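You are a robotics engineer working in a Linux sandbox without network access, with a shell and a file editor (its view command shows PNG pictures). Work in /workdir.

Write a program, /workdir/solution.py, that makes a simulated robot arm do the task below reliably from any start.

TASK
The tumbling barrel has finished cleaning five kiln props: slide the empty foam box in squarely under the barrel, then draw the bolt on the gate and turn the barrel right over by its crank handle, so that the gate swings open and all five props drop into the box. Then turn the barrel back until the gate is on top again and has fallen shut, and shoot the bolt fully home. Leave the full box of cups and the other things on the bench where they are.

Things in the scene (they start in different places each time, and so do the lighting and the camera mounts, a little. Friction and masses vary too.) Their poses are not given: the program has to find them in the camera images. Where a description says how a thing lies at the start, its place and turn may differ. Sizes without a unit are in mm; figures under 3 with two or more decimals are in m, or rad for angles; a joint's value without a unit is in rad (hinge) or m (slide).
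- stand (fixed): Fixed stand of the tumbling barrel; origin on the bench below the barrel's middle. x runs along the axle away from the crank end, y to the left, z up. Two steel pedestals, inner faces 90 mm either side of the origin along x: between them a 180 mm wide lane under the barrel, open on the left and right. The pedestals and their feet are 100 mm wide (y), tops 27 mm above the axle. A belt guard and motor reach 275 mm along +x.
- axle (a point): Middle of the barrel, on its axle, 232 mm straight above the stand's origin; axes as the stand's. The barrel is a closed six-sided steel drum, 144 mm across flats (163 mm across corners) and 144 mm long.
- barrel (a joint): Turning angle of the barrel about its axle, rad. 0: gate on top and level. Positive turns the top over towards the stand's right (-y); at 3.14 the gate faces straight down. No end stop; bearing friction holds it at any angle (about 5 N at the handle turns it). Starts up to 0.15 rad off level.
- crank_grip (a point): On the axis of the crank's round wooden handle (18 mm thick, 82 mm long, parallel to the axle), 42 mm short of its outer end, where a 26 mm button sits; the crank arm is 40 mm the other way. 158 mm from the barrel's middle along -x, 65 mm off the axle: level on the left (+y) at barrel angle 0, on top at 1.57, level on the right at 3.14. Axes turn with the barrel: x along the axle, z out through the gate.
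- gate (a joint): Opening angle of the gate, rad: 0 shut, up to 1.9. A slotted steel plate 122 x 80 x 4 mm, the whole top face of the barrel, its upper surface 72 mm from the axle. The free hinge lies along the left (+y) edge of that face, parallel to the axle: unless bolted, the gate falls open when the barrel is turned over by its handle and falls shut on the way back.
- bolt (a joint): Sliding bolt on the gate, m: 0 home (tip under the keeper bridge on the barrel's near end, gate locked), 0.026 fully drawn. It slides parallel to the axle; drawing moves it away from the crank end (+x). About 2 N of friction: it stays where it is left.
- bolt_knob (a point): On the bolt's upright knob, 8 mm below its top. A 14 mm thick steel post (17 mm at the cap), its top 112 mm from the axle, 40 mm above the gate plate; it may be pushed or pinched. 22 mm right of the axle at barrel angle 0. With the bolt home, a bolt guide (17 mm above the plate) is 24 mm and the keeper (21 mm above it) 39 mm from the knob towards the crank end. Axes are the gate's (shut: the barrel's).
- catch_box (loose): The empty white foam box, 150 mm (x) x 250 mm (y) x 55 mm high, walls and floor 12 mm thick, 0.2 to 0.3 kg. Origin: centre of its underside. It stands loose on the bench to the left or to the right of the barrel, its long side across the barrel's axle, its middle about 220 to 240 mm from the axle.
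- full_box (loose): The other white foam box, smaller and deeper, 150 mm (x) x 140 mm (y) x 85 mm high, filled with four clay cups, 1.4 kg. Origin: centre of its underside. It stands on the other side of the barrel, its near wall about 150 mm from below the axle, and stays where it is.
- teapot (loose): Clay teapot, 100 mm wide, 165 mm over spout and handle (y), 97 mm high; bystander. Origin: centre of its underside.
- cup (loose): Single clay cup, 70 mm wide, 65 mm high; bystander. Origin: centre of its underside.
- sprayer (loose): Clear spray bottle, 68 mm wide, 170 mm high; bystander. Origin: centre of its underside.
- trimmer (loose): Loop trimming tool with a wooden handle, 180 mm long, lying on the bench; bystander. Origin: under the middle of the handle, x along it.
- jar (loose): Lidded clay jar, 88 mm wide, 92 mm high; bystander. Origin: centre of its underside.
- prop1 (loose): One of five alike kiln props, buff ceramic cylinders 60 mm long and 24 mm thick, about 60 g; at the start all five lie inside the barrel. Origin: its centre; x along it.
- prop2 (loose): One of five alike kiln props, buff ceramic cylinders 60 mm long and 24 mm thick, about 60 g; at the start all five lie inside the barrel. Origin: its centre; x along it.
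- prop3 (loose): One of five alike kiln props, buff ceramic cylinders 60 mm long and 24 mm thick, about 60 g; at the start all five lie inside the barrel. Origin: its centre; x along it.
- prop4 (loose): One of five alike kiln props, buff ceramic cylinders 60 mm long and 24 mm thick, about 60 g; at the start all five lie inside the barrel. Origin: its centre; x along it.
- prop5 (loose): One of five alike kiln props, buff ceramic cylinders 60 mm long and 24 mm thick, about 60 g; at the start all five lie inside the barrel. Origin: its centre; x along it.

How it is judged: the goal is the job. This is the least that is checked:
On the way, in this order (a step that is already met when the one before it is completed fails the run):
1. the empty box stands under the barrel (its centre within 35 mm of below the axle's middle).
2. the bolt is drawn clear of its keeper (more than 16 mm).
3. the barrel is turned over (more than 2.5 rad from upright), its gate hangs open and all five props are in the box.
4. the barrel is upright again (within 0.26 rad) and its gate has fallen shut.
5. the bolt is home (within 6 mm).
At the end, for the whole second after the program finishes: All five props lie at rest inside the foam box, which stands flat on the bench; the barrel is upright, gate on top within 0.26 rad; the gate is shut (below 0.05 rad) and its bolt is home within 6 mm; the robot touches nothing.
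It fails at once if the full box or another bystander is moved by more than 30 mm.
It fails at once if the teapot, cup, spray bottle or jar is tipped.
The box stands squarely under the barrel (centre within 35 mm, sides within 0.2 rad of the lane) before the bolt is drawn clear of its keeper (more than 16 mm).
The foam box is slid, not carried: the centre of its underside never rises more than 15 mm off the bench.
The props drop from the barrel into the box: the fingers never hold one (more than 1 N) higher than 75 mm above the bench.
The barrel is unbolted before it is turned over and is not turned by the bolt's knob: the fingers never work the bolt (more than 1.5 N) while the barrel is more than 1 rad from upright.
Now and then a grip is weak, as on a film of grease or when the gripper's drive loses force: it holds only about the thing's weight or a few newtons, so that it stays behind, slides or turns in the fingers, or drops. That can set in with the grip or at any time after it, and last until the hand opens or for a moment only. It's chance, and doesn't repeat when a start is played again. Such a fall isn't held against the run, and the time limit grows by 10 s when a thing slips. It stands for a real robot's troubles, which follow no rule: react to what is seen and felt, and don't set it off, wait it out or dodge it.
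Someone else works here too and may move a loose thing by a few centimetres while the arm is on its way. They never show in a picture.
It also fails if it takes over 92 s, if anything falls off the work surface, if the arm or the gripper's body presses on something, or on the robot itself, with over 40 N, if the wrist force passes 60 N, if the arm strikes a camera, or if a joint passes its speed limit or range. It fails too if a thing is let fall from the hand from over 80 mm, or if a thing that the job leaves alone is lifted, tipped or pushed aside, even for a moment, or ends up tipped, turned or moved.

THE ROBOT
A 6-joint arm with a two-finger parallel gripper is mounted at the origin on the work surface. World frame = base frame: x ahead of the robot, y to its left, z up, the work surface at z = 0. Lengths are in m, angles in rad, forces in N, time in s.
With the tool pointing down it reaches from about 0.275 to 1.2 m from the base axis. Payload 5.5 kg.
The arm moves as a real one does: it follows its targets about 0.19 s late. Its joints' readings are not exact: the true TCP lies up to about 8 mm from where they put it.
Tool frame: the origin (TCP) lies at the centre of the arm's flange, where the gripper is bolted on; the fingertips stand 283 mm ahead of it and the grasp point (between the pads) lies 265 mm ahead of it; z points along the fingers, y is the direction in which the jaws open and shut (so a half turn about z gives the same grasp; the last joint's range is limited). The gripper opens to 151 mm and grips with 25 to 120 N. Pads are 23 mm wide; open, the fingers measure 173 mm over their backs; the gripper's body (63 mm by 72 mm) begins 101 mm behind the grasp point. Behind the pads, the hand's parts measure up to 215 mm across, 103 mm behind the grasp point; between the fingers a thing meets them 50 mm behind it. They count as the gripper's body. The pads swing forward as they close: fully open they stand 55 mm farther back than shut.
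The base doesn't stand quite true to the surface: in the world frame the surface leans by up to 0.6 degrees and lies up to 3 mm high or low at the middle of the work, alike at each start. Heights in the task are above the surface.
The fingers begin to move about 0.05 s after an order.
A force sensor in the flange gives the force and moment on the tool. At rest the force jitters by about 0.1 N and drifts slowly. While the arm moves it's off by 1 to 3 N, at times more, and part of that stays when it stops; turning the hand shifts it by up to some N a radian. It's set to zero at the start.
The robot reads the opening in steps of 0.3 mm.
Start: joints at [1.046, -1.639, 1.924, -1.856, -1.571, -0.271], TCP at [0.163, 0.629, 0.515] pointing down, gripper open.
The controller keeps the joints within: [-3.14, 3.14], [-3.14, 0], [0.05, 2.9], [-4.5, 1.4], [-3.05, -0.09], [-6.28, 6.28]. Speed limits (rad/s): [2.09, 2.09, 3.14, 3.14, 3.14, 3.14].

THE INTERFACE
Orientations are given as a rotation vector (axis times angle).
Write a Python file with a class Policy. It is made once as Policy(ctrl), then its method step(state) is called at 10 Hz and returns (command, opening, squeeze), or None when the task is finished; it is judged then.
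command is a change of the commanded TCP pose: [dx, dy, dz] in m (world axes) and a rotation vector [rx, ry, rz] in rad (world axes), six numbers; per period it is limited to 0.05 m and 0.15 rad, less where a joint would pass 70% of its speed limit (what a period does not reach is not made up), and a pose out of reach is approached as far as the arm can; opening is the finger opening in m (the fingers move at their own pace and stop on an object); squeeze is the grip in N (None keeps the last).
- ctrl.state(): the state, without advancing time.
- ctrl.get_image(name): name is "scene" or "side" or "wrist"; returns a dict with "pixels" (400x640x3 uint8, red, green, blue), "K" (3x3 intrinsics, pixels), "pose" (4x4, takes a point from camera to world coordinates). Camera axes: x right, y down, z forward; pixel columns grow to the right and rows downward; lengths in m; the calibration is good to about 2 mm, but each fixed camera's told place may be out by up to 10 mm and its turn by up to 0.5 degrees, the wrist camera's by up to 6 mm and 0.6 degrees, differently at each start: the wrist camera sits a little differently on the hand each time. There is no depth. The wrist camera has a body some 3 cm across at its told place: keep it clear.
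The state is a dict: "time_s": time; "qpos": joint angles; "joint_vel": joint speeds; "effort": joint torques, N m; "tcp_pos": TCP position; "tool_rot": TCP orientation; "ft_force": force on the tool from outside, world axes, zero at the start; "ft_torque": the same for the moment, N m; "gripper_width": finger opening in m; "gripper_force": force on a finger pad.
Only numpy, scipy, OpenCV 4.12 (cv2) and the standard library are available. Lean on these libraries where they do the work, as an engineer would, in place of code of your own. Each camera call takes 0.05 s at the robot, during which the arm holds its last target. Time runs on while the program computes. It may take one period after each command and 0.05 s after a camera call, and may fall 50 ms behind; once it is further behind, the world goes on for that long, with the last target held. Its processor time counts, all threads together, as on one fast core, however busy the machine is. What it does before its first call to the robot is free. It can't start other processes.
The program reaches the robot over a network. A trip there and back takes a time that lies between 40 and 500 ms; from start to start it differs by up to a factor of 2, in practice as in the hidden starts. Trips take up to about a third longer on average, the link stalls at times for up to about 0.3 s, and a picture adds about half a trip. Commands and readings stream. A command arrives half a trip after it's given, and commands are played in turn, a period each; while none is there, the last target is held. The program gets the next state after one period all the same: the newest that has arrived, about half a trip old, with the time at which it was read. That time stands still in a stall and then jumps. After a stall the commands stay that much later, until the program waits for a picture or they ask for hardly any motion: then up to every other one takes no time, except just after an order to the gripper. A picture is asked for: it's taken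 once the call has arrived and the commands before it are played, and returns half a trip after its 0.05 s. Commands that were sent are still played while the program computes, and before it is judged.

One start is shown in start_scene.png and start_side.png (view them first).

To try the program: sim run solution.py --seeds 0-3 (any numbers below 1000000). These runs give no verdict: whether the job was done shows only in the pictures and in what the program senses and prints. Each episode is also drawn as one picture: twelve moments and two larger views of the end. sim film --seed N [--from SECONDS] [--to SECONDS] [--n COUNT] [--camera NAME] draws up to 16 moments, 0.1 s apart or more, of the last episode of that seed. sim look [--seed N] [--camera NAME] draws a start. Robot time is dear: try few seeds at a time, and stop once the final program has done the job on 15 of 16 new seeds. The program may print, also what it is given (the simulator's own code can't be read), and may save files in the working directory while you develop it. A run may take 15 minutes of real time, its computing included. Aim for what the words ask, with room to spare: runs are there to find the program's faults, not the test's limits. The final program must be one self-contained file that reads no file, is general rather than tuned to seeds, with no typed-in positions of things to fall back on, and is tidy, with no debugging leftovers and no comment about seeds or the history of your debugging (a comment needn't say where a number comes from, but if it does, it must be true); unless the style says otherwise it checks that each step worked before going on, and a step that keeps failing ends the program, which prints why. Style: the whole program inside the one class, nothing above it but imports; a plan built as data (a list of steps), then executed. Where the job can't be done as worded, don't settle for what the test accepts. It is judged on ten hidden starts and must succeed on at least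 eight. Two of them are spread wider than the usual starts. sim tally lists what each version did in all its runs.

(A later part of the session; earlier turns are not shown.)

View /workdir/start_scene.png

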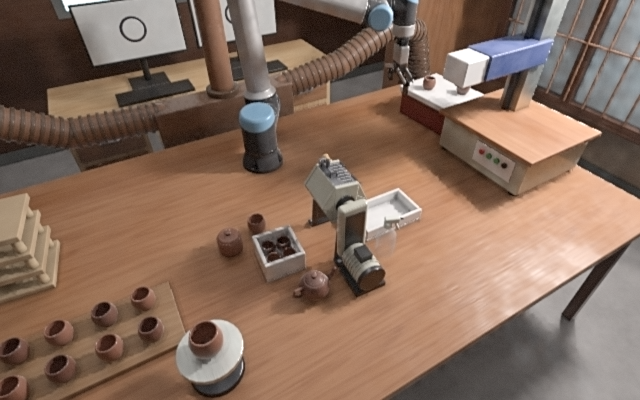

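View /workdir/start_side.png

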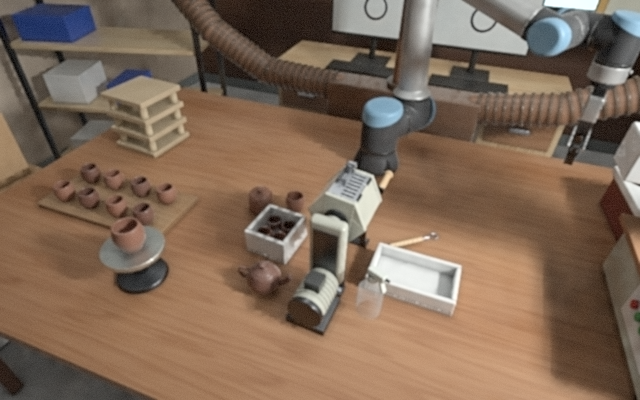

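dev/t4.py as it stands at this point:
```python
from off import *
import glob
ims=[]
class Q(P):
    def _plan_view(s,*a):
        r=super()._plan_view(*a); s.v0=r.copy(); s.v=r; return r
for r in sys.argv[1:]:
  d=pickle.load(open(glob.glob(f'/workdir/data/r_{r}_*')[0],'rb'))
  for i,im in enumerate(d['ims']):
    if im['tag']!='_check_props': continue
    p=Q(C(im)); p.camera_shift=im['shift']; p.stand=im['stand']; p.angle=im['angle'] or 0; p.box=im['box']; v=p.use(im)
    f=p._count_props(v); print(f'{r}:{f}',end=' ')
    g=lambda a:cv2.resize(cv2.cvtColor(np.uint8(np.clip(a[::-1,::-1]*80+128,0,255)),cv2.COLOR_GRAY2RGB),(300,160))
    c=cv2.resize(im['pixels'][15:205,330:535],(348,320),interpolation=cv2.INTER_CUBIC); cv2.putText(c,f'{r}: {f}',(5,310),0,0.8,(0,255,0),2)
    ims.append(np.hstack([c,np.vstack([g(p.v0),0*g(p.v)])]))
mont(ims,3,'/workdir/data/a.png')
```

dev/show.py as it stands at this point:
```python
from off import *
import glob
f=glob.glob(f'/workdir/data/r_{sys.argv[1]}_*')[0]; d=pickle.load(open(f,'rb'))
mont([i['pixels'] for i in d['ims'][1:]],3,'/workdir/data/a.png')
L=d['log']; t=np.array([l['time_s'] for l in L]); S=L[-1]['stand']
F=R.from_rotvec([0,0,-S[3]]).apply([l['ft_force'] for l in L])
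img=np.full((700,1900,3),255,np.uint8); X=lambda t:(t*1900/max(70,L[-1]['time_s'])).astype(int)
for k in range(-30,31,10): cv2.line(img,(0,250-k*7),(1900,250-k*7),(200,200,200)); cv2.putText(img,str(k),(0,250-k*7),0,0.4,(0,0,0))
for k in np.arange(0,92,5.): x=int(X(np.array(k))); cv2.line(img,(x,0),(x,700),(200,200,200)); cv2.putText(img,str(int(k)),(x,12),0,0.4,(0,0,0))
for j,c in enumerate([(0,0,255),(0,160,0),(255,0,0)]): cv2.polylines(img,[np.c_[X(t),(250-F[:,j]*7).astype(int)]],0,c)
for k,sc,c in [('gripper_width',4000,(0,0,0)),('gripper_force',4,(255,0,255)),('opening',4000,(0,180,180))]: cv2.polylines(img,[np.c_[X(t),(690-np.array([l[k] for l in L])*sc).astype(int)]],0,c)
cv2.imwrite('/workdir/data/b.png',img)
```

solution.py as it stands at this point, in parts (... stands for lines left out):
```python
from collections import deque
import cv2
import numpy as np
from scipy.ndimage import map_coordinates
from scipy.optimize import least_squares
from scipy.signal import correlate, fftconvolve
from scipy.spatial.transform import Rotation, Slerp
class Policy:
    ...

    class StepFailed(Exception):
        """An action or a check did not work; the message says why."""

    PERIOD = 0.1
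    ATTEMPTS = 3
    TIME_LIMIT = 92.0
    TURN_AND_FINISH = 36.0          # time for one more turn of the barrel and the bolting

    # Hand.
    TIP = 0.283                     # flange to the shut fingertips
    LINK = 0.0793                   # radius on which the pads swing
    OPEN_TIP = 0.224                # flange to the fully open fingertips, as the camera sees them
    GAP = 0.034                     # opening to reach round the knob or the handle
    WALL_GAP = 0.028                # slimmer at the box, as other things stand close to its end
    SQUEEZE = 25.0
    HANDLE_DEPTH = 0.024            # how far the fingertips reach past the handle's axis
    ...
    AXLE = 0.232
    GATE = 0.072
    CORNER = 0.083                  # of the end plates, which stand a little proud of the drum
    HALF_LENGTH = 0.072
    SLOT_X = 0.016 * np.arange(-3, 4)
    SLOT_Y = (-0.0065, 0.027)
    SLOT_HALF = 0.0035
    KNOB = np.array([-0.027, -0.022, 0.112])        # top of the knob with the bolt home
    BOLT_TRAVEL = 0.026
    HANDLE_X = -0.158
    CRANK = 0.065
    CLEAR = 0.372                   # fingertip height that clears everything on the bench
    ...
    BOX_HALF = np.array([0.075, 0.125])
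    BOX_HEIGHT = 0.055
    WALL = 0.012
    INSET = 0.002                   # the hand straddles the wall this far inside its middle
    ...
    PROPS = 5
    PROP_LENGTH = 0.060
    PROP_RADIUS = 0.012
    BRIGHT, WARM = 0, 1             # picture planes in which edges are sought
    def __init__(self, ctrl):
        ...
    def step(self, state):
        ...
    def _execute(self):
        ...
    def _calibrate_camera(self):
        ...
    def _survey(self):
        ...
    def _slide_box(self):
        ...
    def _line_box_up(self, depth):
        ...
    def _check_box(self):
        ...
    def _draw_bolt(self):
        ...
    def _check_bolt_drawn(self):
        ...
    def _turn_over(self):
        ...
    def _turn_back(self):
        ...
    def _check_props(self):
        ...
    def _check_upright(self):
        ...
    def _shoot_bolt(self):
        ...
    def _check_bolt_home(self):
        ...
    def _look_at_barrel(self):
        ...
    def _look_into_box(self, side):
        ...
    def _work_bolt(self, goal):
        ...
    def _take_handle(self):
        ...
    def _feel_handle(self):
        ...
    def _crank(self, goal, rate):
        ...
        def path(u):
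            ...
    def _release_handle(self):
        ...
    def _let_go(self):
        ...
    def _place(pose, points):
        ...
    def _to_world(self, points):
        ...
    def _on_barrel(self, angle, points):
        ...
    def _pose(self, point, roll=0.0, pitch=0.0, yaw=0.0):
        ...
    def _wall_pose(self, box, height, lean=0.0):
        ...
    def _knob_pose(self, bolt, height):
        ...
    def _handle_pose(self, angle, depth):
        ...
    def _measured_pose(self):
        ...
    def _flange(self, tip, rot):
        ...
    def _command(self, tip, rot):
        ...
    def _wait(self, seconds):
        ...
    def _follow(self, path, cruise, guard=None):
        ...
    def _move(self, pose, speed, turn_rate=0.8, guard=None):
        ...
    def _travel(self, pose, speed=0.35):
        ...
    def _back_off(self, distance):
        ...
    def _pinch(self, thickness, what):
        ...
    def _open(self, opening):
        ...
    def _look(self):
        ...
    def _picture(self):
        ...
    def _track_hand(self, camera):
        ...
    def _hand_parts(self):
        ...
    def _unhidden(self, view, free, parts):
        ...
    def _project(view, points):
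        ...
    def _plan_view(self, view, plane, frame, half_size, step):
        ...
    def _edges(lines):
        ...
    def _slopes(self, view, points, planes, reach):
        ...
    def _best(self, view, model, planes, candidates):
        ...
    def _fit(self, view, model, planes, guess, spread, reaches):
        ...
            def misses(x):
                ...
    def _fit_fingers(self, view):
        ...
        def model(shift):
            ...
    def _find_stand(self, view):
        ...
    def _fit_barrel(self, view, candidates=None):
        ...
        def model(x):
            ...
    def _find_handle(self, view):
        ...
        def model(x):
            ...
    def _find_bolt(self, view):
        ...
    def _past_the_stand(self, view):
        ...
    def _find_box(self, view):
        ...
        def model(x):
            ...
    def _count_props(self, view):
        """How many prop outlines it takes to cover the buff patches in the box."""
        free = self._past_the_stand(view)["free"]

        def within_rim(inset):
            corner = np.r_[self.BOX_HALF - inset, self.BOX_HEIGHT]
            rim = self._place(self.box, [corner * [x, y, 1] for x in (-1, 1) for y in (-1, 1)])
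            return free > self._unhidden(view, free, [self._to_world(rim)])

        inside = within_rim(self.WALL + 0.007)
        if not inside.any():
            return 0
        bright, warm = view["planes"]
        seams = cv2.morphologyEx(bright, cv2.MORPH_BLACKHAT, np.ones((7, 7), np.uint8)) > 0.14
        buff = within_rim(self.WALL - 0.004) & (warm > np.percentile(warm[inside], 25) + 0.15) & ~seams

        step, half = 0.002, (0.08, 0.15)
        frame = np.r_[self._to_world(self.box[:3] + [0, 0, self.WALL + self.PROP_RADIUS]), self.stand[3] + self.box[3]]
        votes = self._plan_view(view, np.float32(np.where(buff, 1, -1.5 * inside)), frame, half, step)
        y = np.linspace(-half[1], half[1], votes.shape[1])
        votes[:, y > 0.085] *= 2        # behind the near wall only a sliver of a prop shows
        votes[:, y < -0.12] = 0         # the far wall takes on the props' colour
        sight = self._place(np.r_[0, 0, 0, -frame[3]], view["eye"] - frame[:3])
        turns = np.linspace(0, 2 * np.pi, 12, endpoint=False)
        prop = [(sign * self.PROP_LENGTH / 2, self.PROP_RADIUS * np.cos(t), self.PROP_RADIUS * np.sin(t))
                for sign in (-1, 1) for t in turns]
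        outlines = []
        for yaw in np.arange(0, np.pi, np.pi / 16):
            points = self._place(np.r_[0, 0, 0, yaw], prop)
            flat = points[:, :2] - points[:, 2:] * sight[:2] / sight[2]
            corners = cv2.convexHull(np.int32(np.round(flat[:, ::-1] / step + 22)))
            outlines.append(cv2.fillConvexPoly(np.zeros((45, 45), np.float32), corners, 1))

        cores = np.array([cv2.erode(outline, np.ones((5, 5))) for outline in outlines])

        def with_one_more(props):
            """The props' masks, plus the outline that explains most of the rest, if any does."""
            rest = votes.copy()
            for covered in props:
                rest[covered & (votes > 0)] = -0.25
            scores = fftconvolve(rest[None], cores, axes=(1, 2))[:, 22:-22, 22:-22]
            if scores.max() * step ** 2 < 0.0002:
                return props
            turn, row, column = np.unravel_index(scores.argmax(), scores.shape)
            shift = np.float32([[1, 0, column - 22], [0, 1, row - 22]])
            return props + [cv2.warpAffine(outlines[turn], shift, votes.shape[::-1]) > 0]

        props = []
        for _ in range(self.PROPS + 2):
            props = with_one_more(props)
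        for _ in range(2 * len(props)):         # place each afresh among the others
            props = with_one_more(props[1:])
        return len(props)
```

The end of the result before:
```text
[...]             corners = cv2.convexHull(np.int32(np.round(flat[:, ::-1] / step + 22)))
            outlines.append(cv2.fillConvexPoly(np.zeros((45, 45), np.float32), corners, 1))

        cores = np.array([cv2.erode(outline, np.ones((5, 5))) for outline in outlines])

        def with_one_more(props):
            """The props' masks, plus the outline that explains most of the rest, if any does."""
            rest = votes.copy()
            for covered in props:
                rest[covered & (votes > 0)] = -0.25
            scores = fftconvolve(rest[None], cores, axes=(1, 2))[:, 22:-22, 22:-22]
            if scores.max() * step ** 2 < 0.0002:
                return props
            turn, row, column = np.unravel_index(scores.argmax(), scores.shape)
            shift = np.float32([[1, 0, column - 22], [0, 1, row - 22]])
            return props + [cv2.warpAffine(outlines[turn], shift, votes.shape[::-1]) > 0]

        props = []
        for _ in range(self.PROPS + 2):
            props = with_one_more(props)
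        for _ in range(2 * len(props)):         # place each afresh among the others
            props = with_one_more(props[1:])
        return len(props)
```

```bash
cd /workdir; export PYTHONDONTWRITEBYTECODE=1; sed -i 's/votes\[:, y < -0.12\] = 0         #/votes[:, y < -0.125] = 0        #/; s/TURN_AND_FINISH = 36.0 /TURN_AND_FINISH = 37.5 /' solution.py; (cd dev; python3 t4.py 0 2 3 4 5 6 7 8 9 10 11 12 13 14 15); echo; sim run solution.py --seeds 1000-1003; sim run solution.py --seeds 1004-1007
```

```text
0:4 2:5 3:5 4:5 5:5 6:5 7:5 8:5 8:3 8:5 8:3 9:5 10:5 11:5 12:5 12:5 13:6 13:6 14:5 15:5 
seed 1000: ran (60.14 s, 1.39 s of it while the program computed)
  peaks (forces smoothed over 0.04 s; joint_speed as a share of its limit): {'wrist_N': 22.18, 'joint_speed': 0.37}
  printed:
    Done: 5 props seen in the box, the barrel is shut and bolted.
seed 1001: ran (60.16 s, 1.18 s of it while the program computed)
  peaks (forces smoothed over 0.04 s; joint_speed as a share of its limit): {'wrist_N': 23.25, 'joint_speed': 0.43}
  printed:
    Done: 5 props seen in the box, the barrel is shut and bolted.
seed 1002: ran (59.21 s, 1.18 s of it while the program computed)
  peaks (forces smoothed over 0.04 s; joint_speed as a share of its limit): {'wrist_N': 20.62, 'joint_speed': 0.35}
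  printed:
    Done: 5 props seen in the box, the barrel is shut and bolted.
seed 1003: ran (59.88 s, 1.42 s of it while the program computed)
  peaks (forces smoothed over 0.04 s; joint_speed as a share of its limit): {'wrist_N': 20.57, 'joint_speed': 0.35}
  printed:
    Done: 5 props seen in the box, the barrel is shut and bolted.
seed 1000 drawn, picture: /workdir/pics/film_24_1000.png
seed 1001 drawn, picture: /workdir/pics/film_24_1001.png
seed 1002 drawn, picture: /workdir/pics/film_24_1002.png
seed 1003 drawn, picture: /workdir/pics/film_24_1003.png
4 run
seed 1004: ran (60.19 s, 1.23 s of it while the program computed)
  peaks (forces smoothed over 0.04 s; joint_speed as a share of its limit): {'wrist_N': 25.01, 'joint_speed': 0.35}
  printed:
    Done: 5 props seen in the box, the barrel is shut and bolted.
seed 1005: ran (82.42 s, 1.42 s of it while the program computed)
  peaks (forces smoothed over 0.04 s; joint_speed as a share of its limit): {'wrist_N': 27.28, 'joint_speed': 0.43}
  printed:
    get all props out, attempt 1: only 4 props are seen in the box
    Warning: only 4 props can be told apart in the box.
    Done: 4 props seen in the box, the barrel is shut and bolted.
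seed 1006: ran (60.11 s, 1.44 s of it while the program computed)
  peaks (forces smoothed over 0.04 s; joint_speed as a share of its limit): {'wrist_N': 20.7, 'joint_speed': 0.35}
  printed:
    Done: 5 props seen in the box, the barrel is shut and bolted.
seed 1007: ran (59.41 s, 1.04 s of it while the program computed)
  peaks (forces smoothed over 0.04 s; joint_speed as a share of its limit): {'wrist_N': 20.04, 'joint_speed': 0.36}
  printed:
    Done: 5 props seen in the box, the barrel is shut and bolted.
seed 1004 drawn, picture: /workdir/pics/film_28_1004.png
seed 1005 drawn, picture: /workdir/pics/film_28_1005.png
seed 1006 drawn, picture: /workdir/pics/film_28_1006.png
seed 1007 drawn, picture: /workdir/pics/film_28_1007.png
4 run
```

```bash
cd /workdir; cat > dev/verify.py <<'E'
import sys,subprocess,glob,cv2,numpy as np
o=[]
for a in sys.argv[1:]:
    s,t=a.split(':'); t=float(t)
    p=subprocess.run(f'sim film --seed {s} --camera wrist --from {t-11.3} --to {t-11.2} --n 1',shell=True,capture_output=True,text=True).stdout.split()[-1]
    w=cv2.imread(p); f=cv2.imread(sorted(glob.glob(f'pics/film_*_{s}.png'))[-1]); print(w.shape)
    w=w[:w.shape[0],:w.shape[1]]; o.append((s,w,f))
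rows=[]
for s,w,f in o:
    nz=np.where(w.std(axis=(0,2))>5)[0]; w=w[:,:nz[-1]+1]; h,W=w.shape[:2]
    c=cv2.resize(w[:int(h*.55),int(W*.45):int(W*.9)],(330,300),interpolation=cv2.INTER_CUBIC); cv2.putText(c,s,(5,290),0,0.8,(0,255,0),2)
    rows.append(np.hstack([c,f[680:980,150:420],f[810:1110,740:1120]]))
while len(rows)%2: rows.append(rows[0]*0)
cv2.imwrite('data/a.png',np.vstack([np.hstack(rows[i:i+2]) for i in range(0,len(rows),2)]))
E
python3 dev/verify.py 1000:60.14 1001:60.16 1002:59.21 1003:59.88 1004:60.19 1005:82.42 1006:60.11 1007:59.41
```

View /workdir/data/a.png

```text
(450, 1200, 3)
(450, 1200, 3)
(450, 1200, 3)
(450, 1200, 3)
(450, 1200, 3)
(450, 1200, 3)
(450, 1200, 3)
(450, 1200, 3)
```

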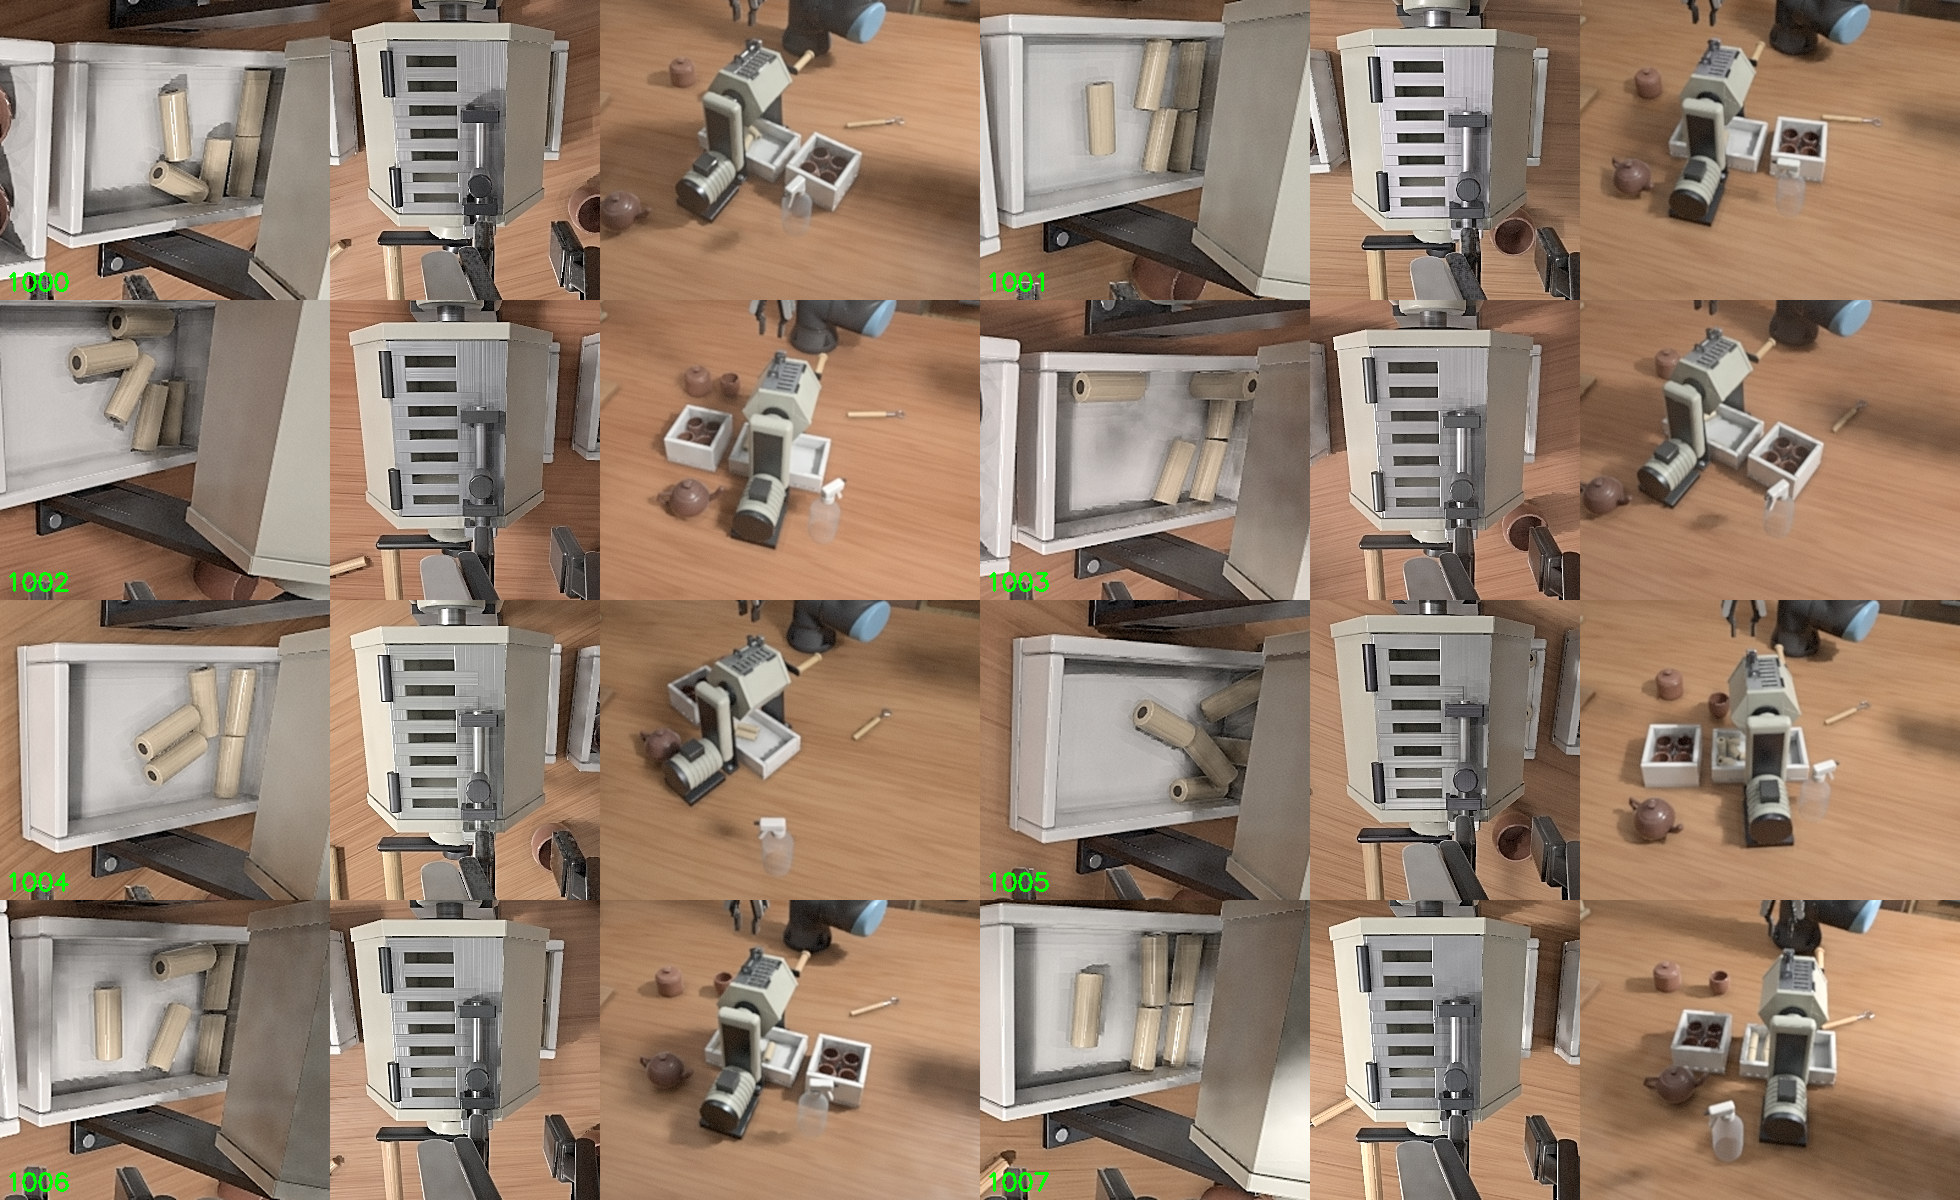

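```bash
cd /workdir; (sim run solution.py --seeds 1008-1011; sim run solution.py --seeds 1012-1015) | tee data/out.txt | grep -v drawn; python3 dev/verify.py $(grep -oP 'seed \K\d+: ran \([\d.]+' data/out.txt | sed 's/ ran (//') >/dev/null; sim tally | tail -8
```

View /workdir/data/a.png

```text
seed 1008: ran (61.63 s, 1.51 s of it while the program computed)
  peaks (forces smoothed over 0.04 s; joint_speed as a share of its limit): {'wrist_N': 23.73, 'joint_speed': 0.35}
  printed:
    Done: 5 props seen in the box, the barrel is shut and bolted.
seed 1009: ran (61.94 s, 2.19 s of it while the program computed)
  peaks (forces smoothed over 0.04 s; joint_speed as a share of its limit): {'wrist_N': 18.82, 'joint_speed': 0.44}
  printed:
    Done: 5 props seen in the box, the barrel is shut and bolted.
seed 1010: ran (82.62 s, 1.62 s of it while the program computed)
  peaks (forces smoothed over 0.04 s; joint_speed as a share of its limit): {'wrist_N': 18.81, 'joint_speed': 0.39}
  printed:
    get all props out, attempt 1: only 4 props are seen in the box
    Warning: only 4 props can be told apart in the box.
    Done: 4 props seen in the box, the barrel is shut and bolted.
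seed 1011: ran (60.75 s, 1.49 s of it while the program computed)
  peaks (forces smoothed over 0.04 s; joint_speed as a share of its limit): {'wrist_N': 24.2, 'joint_speed': 0.36}
  printed:
    Done: 5 props seen in the box, the barrel is shut and bolted.
4 run
seed 1012: ran (60.88 s, 1.33 s of it while the program computed)
  peaks (forces smoothed over 0.04 s; joint_speed as a share of its limit): {'wrist_N': 20.64, 'joint_speed': 0.35}
  printed:
    Done: 5 props seen in the box, the barrel is shut and bolted.
seed 1013: ran (59.54 s, 1.39 s of it while the program computed)
  peaks (forces smoothed over 0.04 s; joint_speed as a share of its limit): {'wrist_N': 21.34, 'joint_speed': 0.37}
  printed:
    Done: 5 props seen in the box, the barrel is shut and bolted.
seed 1014: ran (59.53 s, 1.54 s of it while the program computed)
  peaks (forces smoothed over 0.04 s; joint_speed as a share of its limit): {'wrist_N': 19.37, 'joint_speed': 0.37}
  printed:
    Done: 5 props seen in the box, the barrel is shut and bolted.
seed 1015: ran (60.75 s, 1.68 s of it while the program computed)
  peaks (forces smoothed over 0.04 s; joint_speed as a share of its limit): {'wrist_N': 23.61, 'joint_speed': 0.35}
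  printed:
    Done: 5 props seen in the box, the barrel is shut and bolted.
4 run
version 3, dev/logged.py: 1 runs, on seeds 1; peak wrist force 24 N, highest fall 111 mm, largest shift of a thing to be left alone 0 mm
version 4, dev/logged.py: 3 runs, on seeds 0,2,17; peak wrist force 63 N, highest fall 104 mm, largest shift of a thing to be left alone 0 mm
version 5, dev/logged.py: 3 runs, on seeds 0,17,19; peak wrist force 23 N, highest fall 122 mm, largest shift of a thing to be left alone 0 mm
version 6, dev/logged.py: 4 runs, on seeds 26,51-52,64; peak wrist force 28 N, highest fall 120 mm, largest shift of a thing to be left alone 0 mm
version 7, dev/logged.py: 4 runs, on seeds 26,100-102; peak wrist force 27 N, highest fall 121 mm, largest shift of a thing to be left alone 0 mm
version 8, dev/injected.py: 1 runs, on seeds 103; peak wrist force 25 N, highest fall 120 mm, largest shift of a thing to be left alone 0 mm
version 9, dev/injected.py: 1 runs, on seeds 100; peak wrist force 20 N, highest fall 117 mm, largest shift of a thing to be left alone 0 mm
version 10, solution.py as it stands: 16 runs, on seeds 1000-1015; peak wrist force 27 N, highest fall 124 mm, largest shift of a thing to be left alone 0 mm
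```

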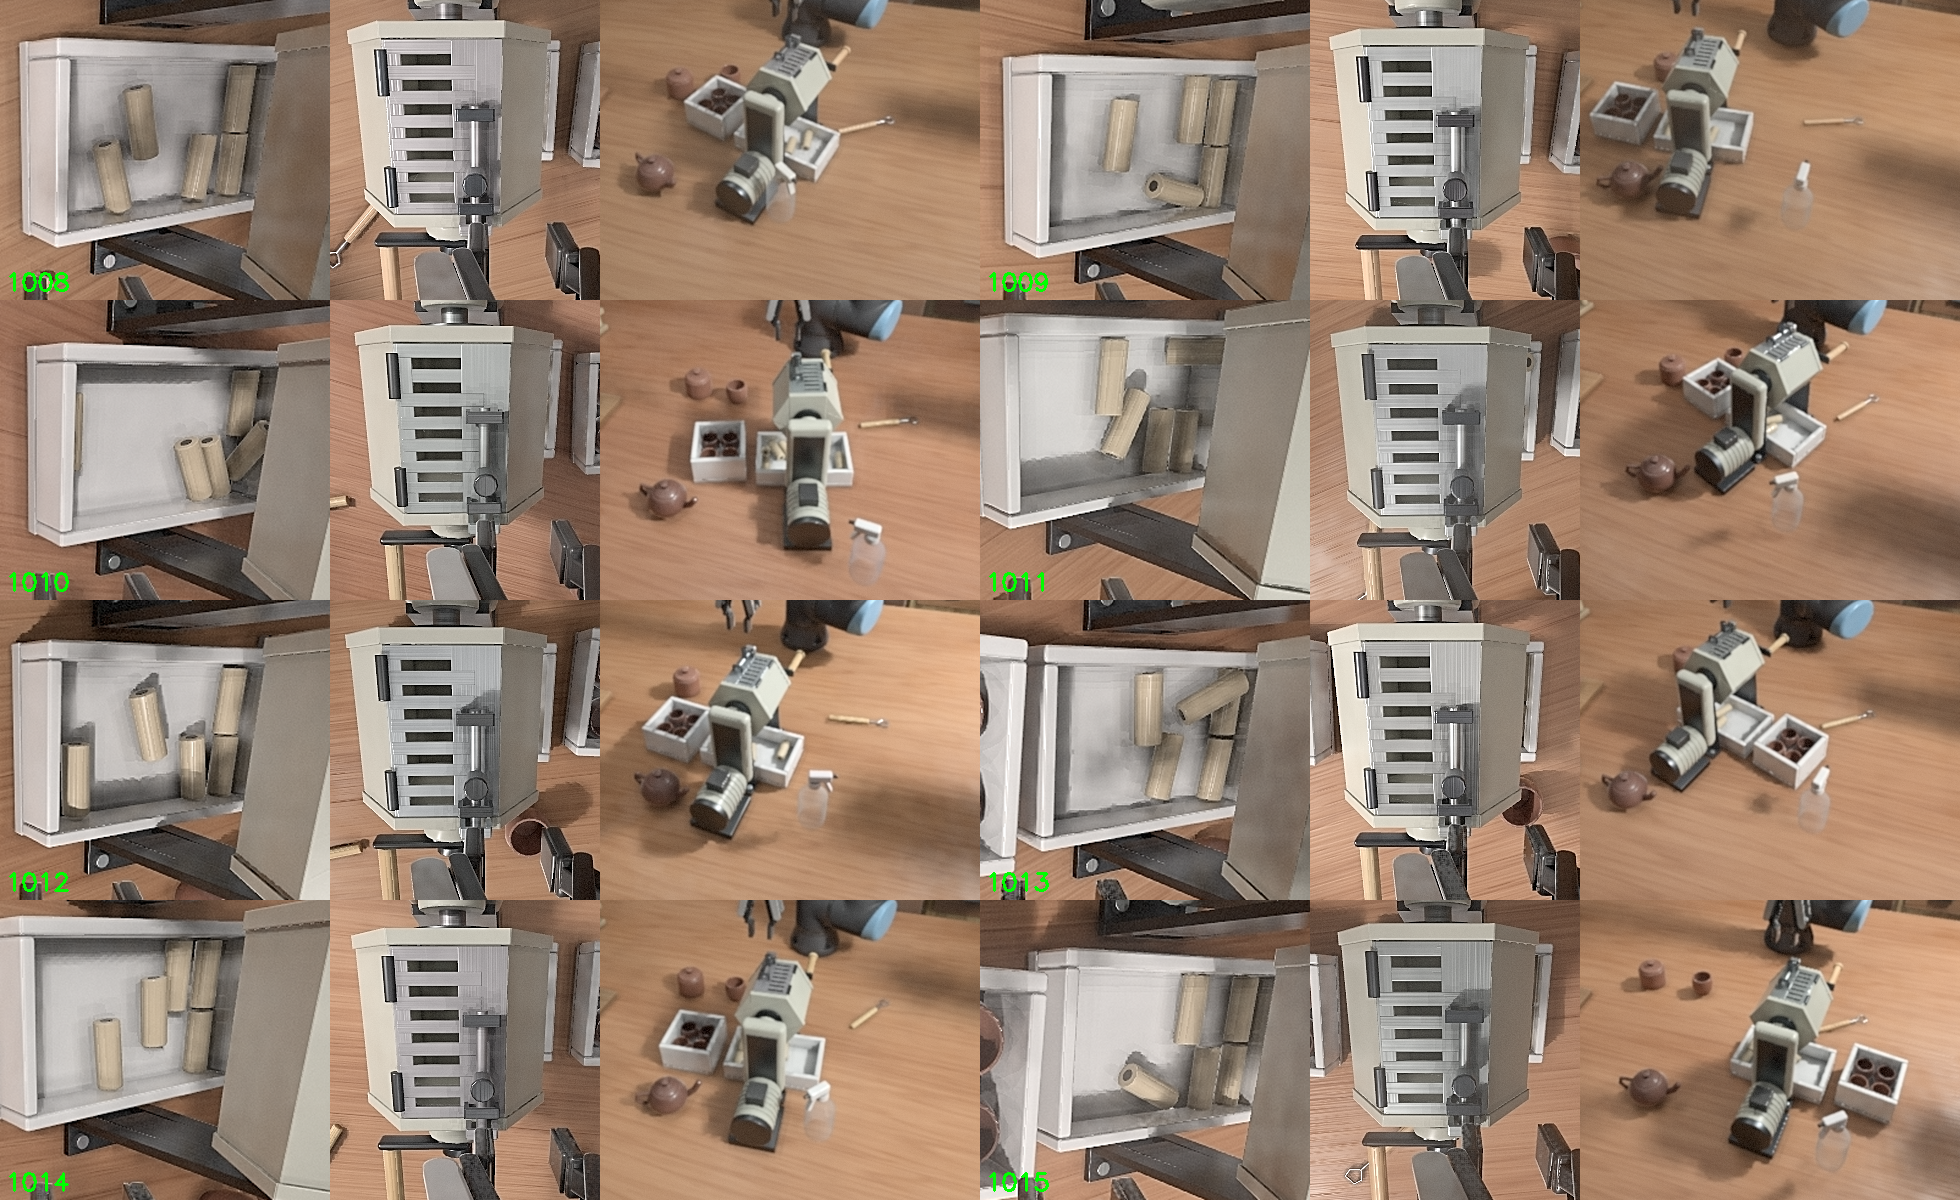

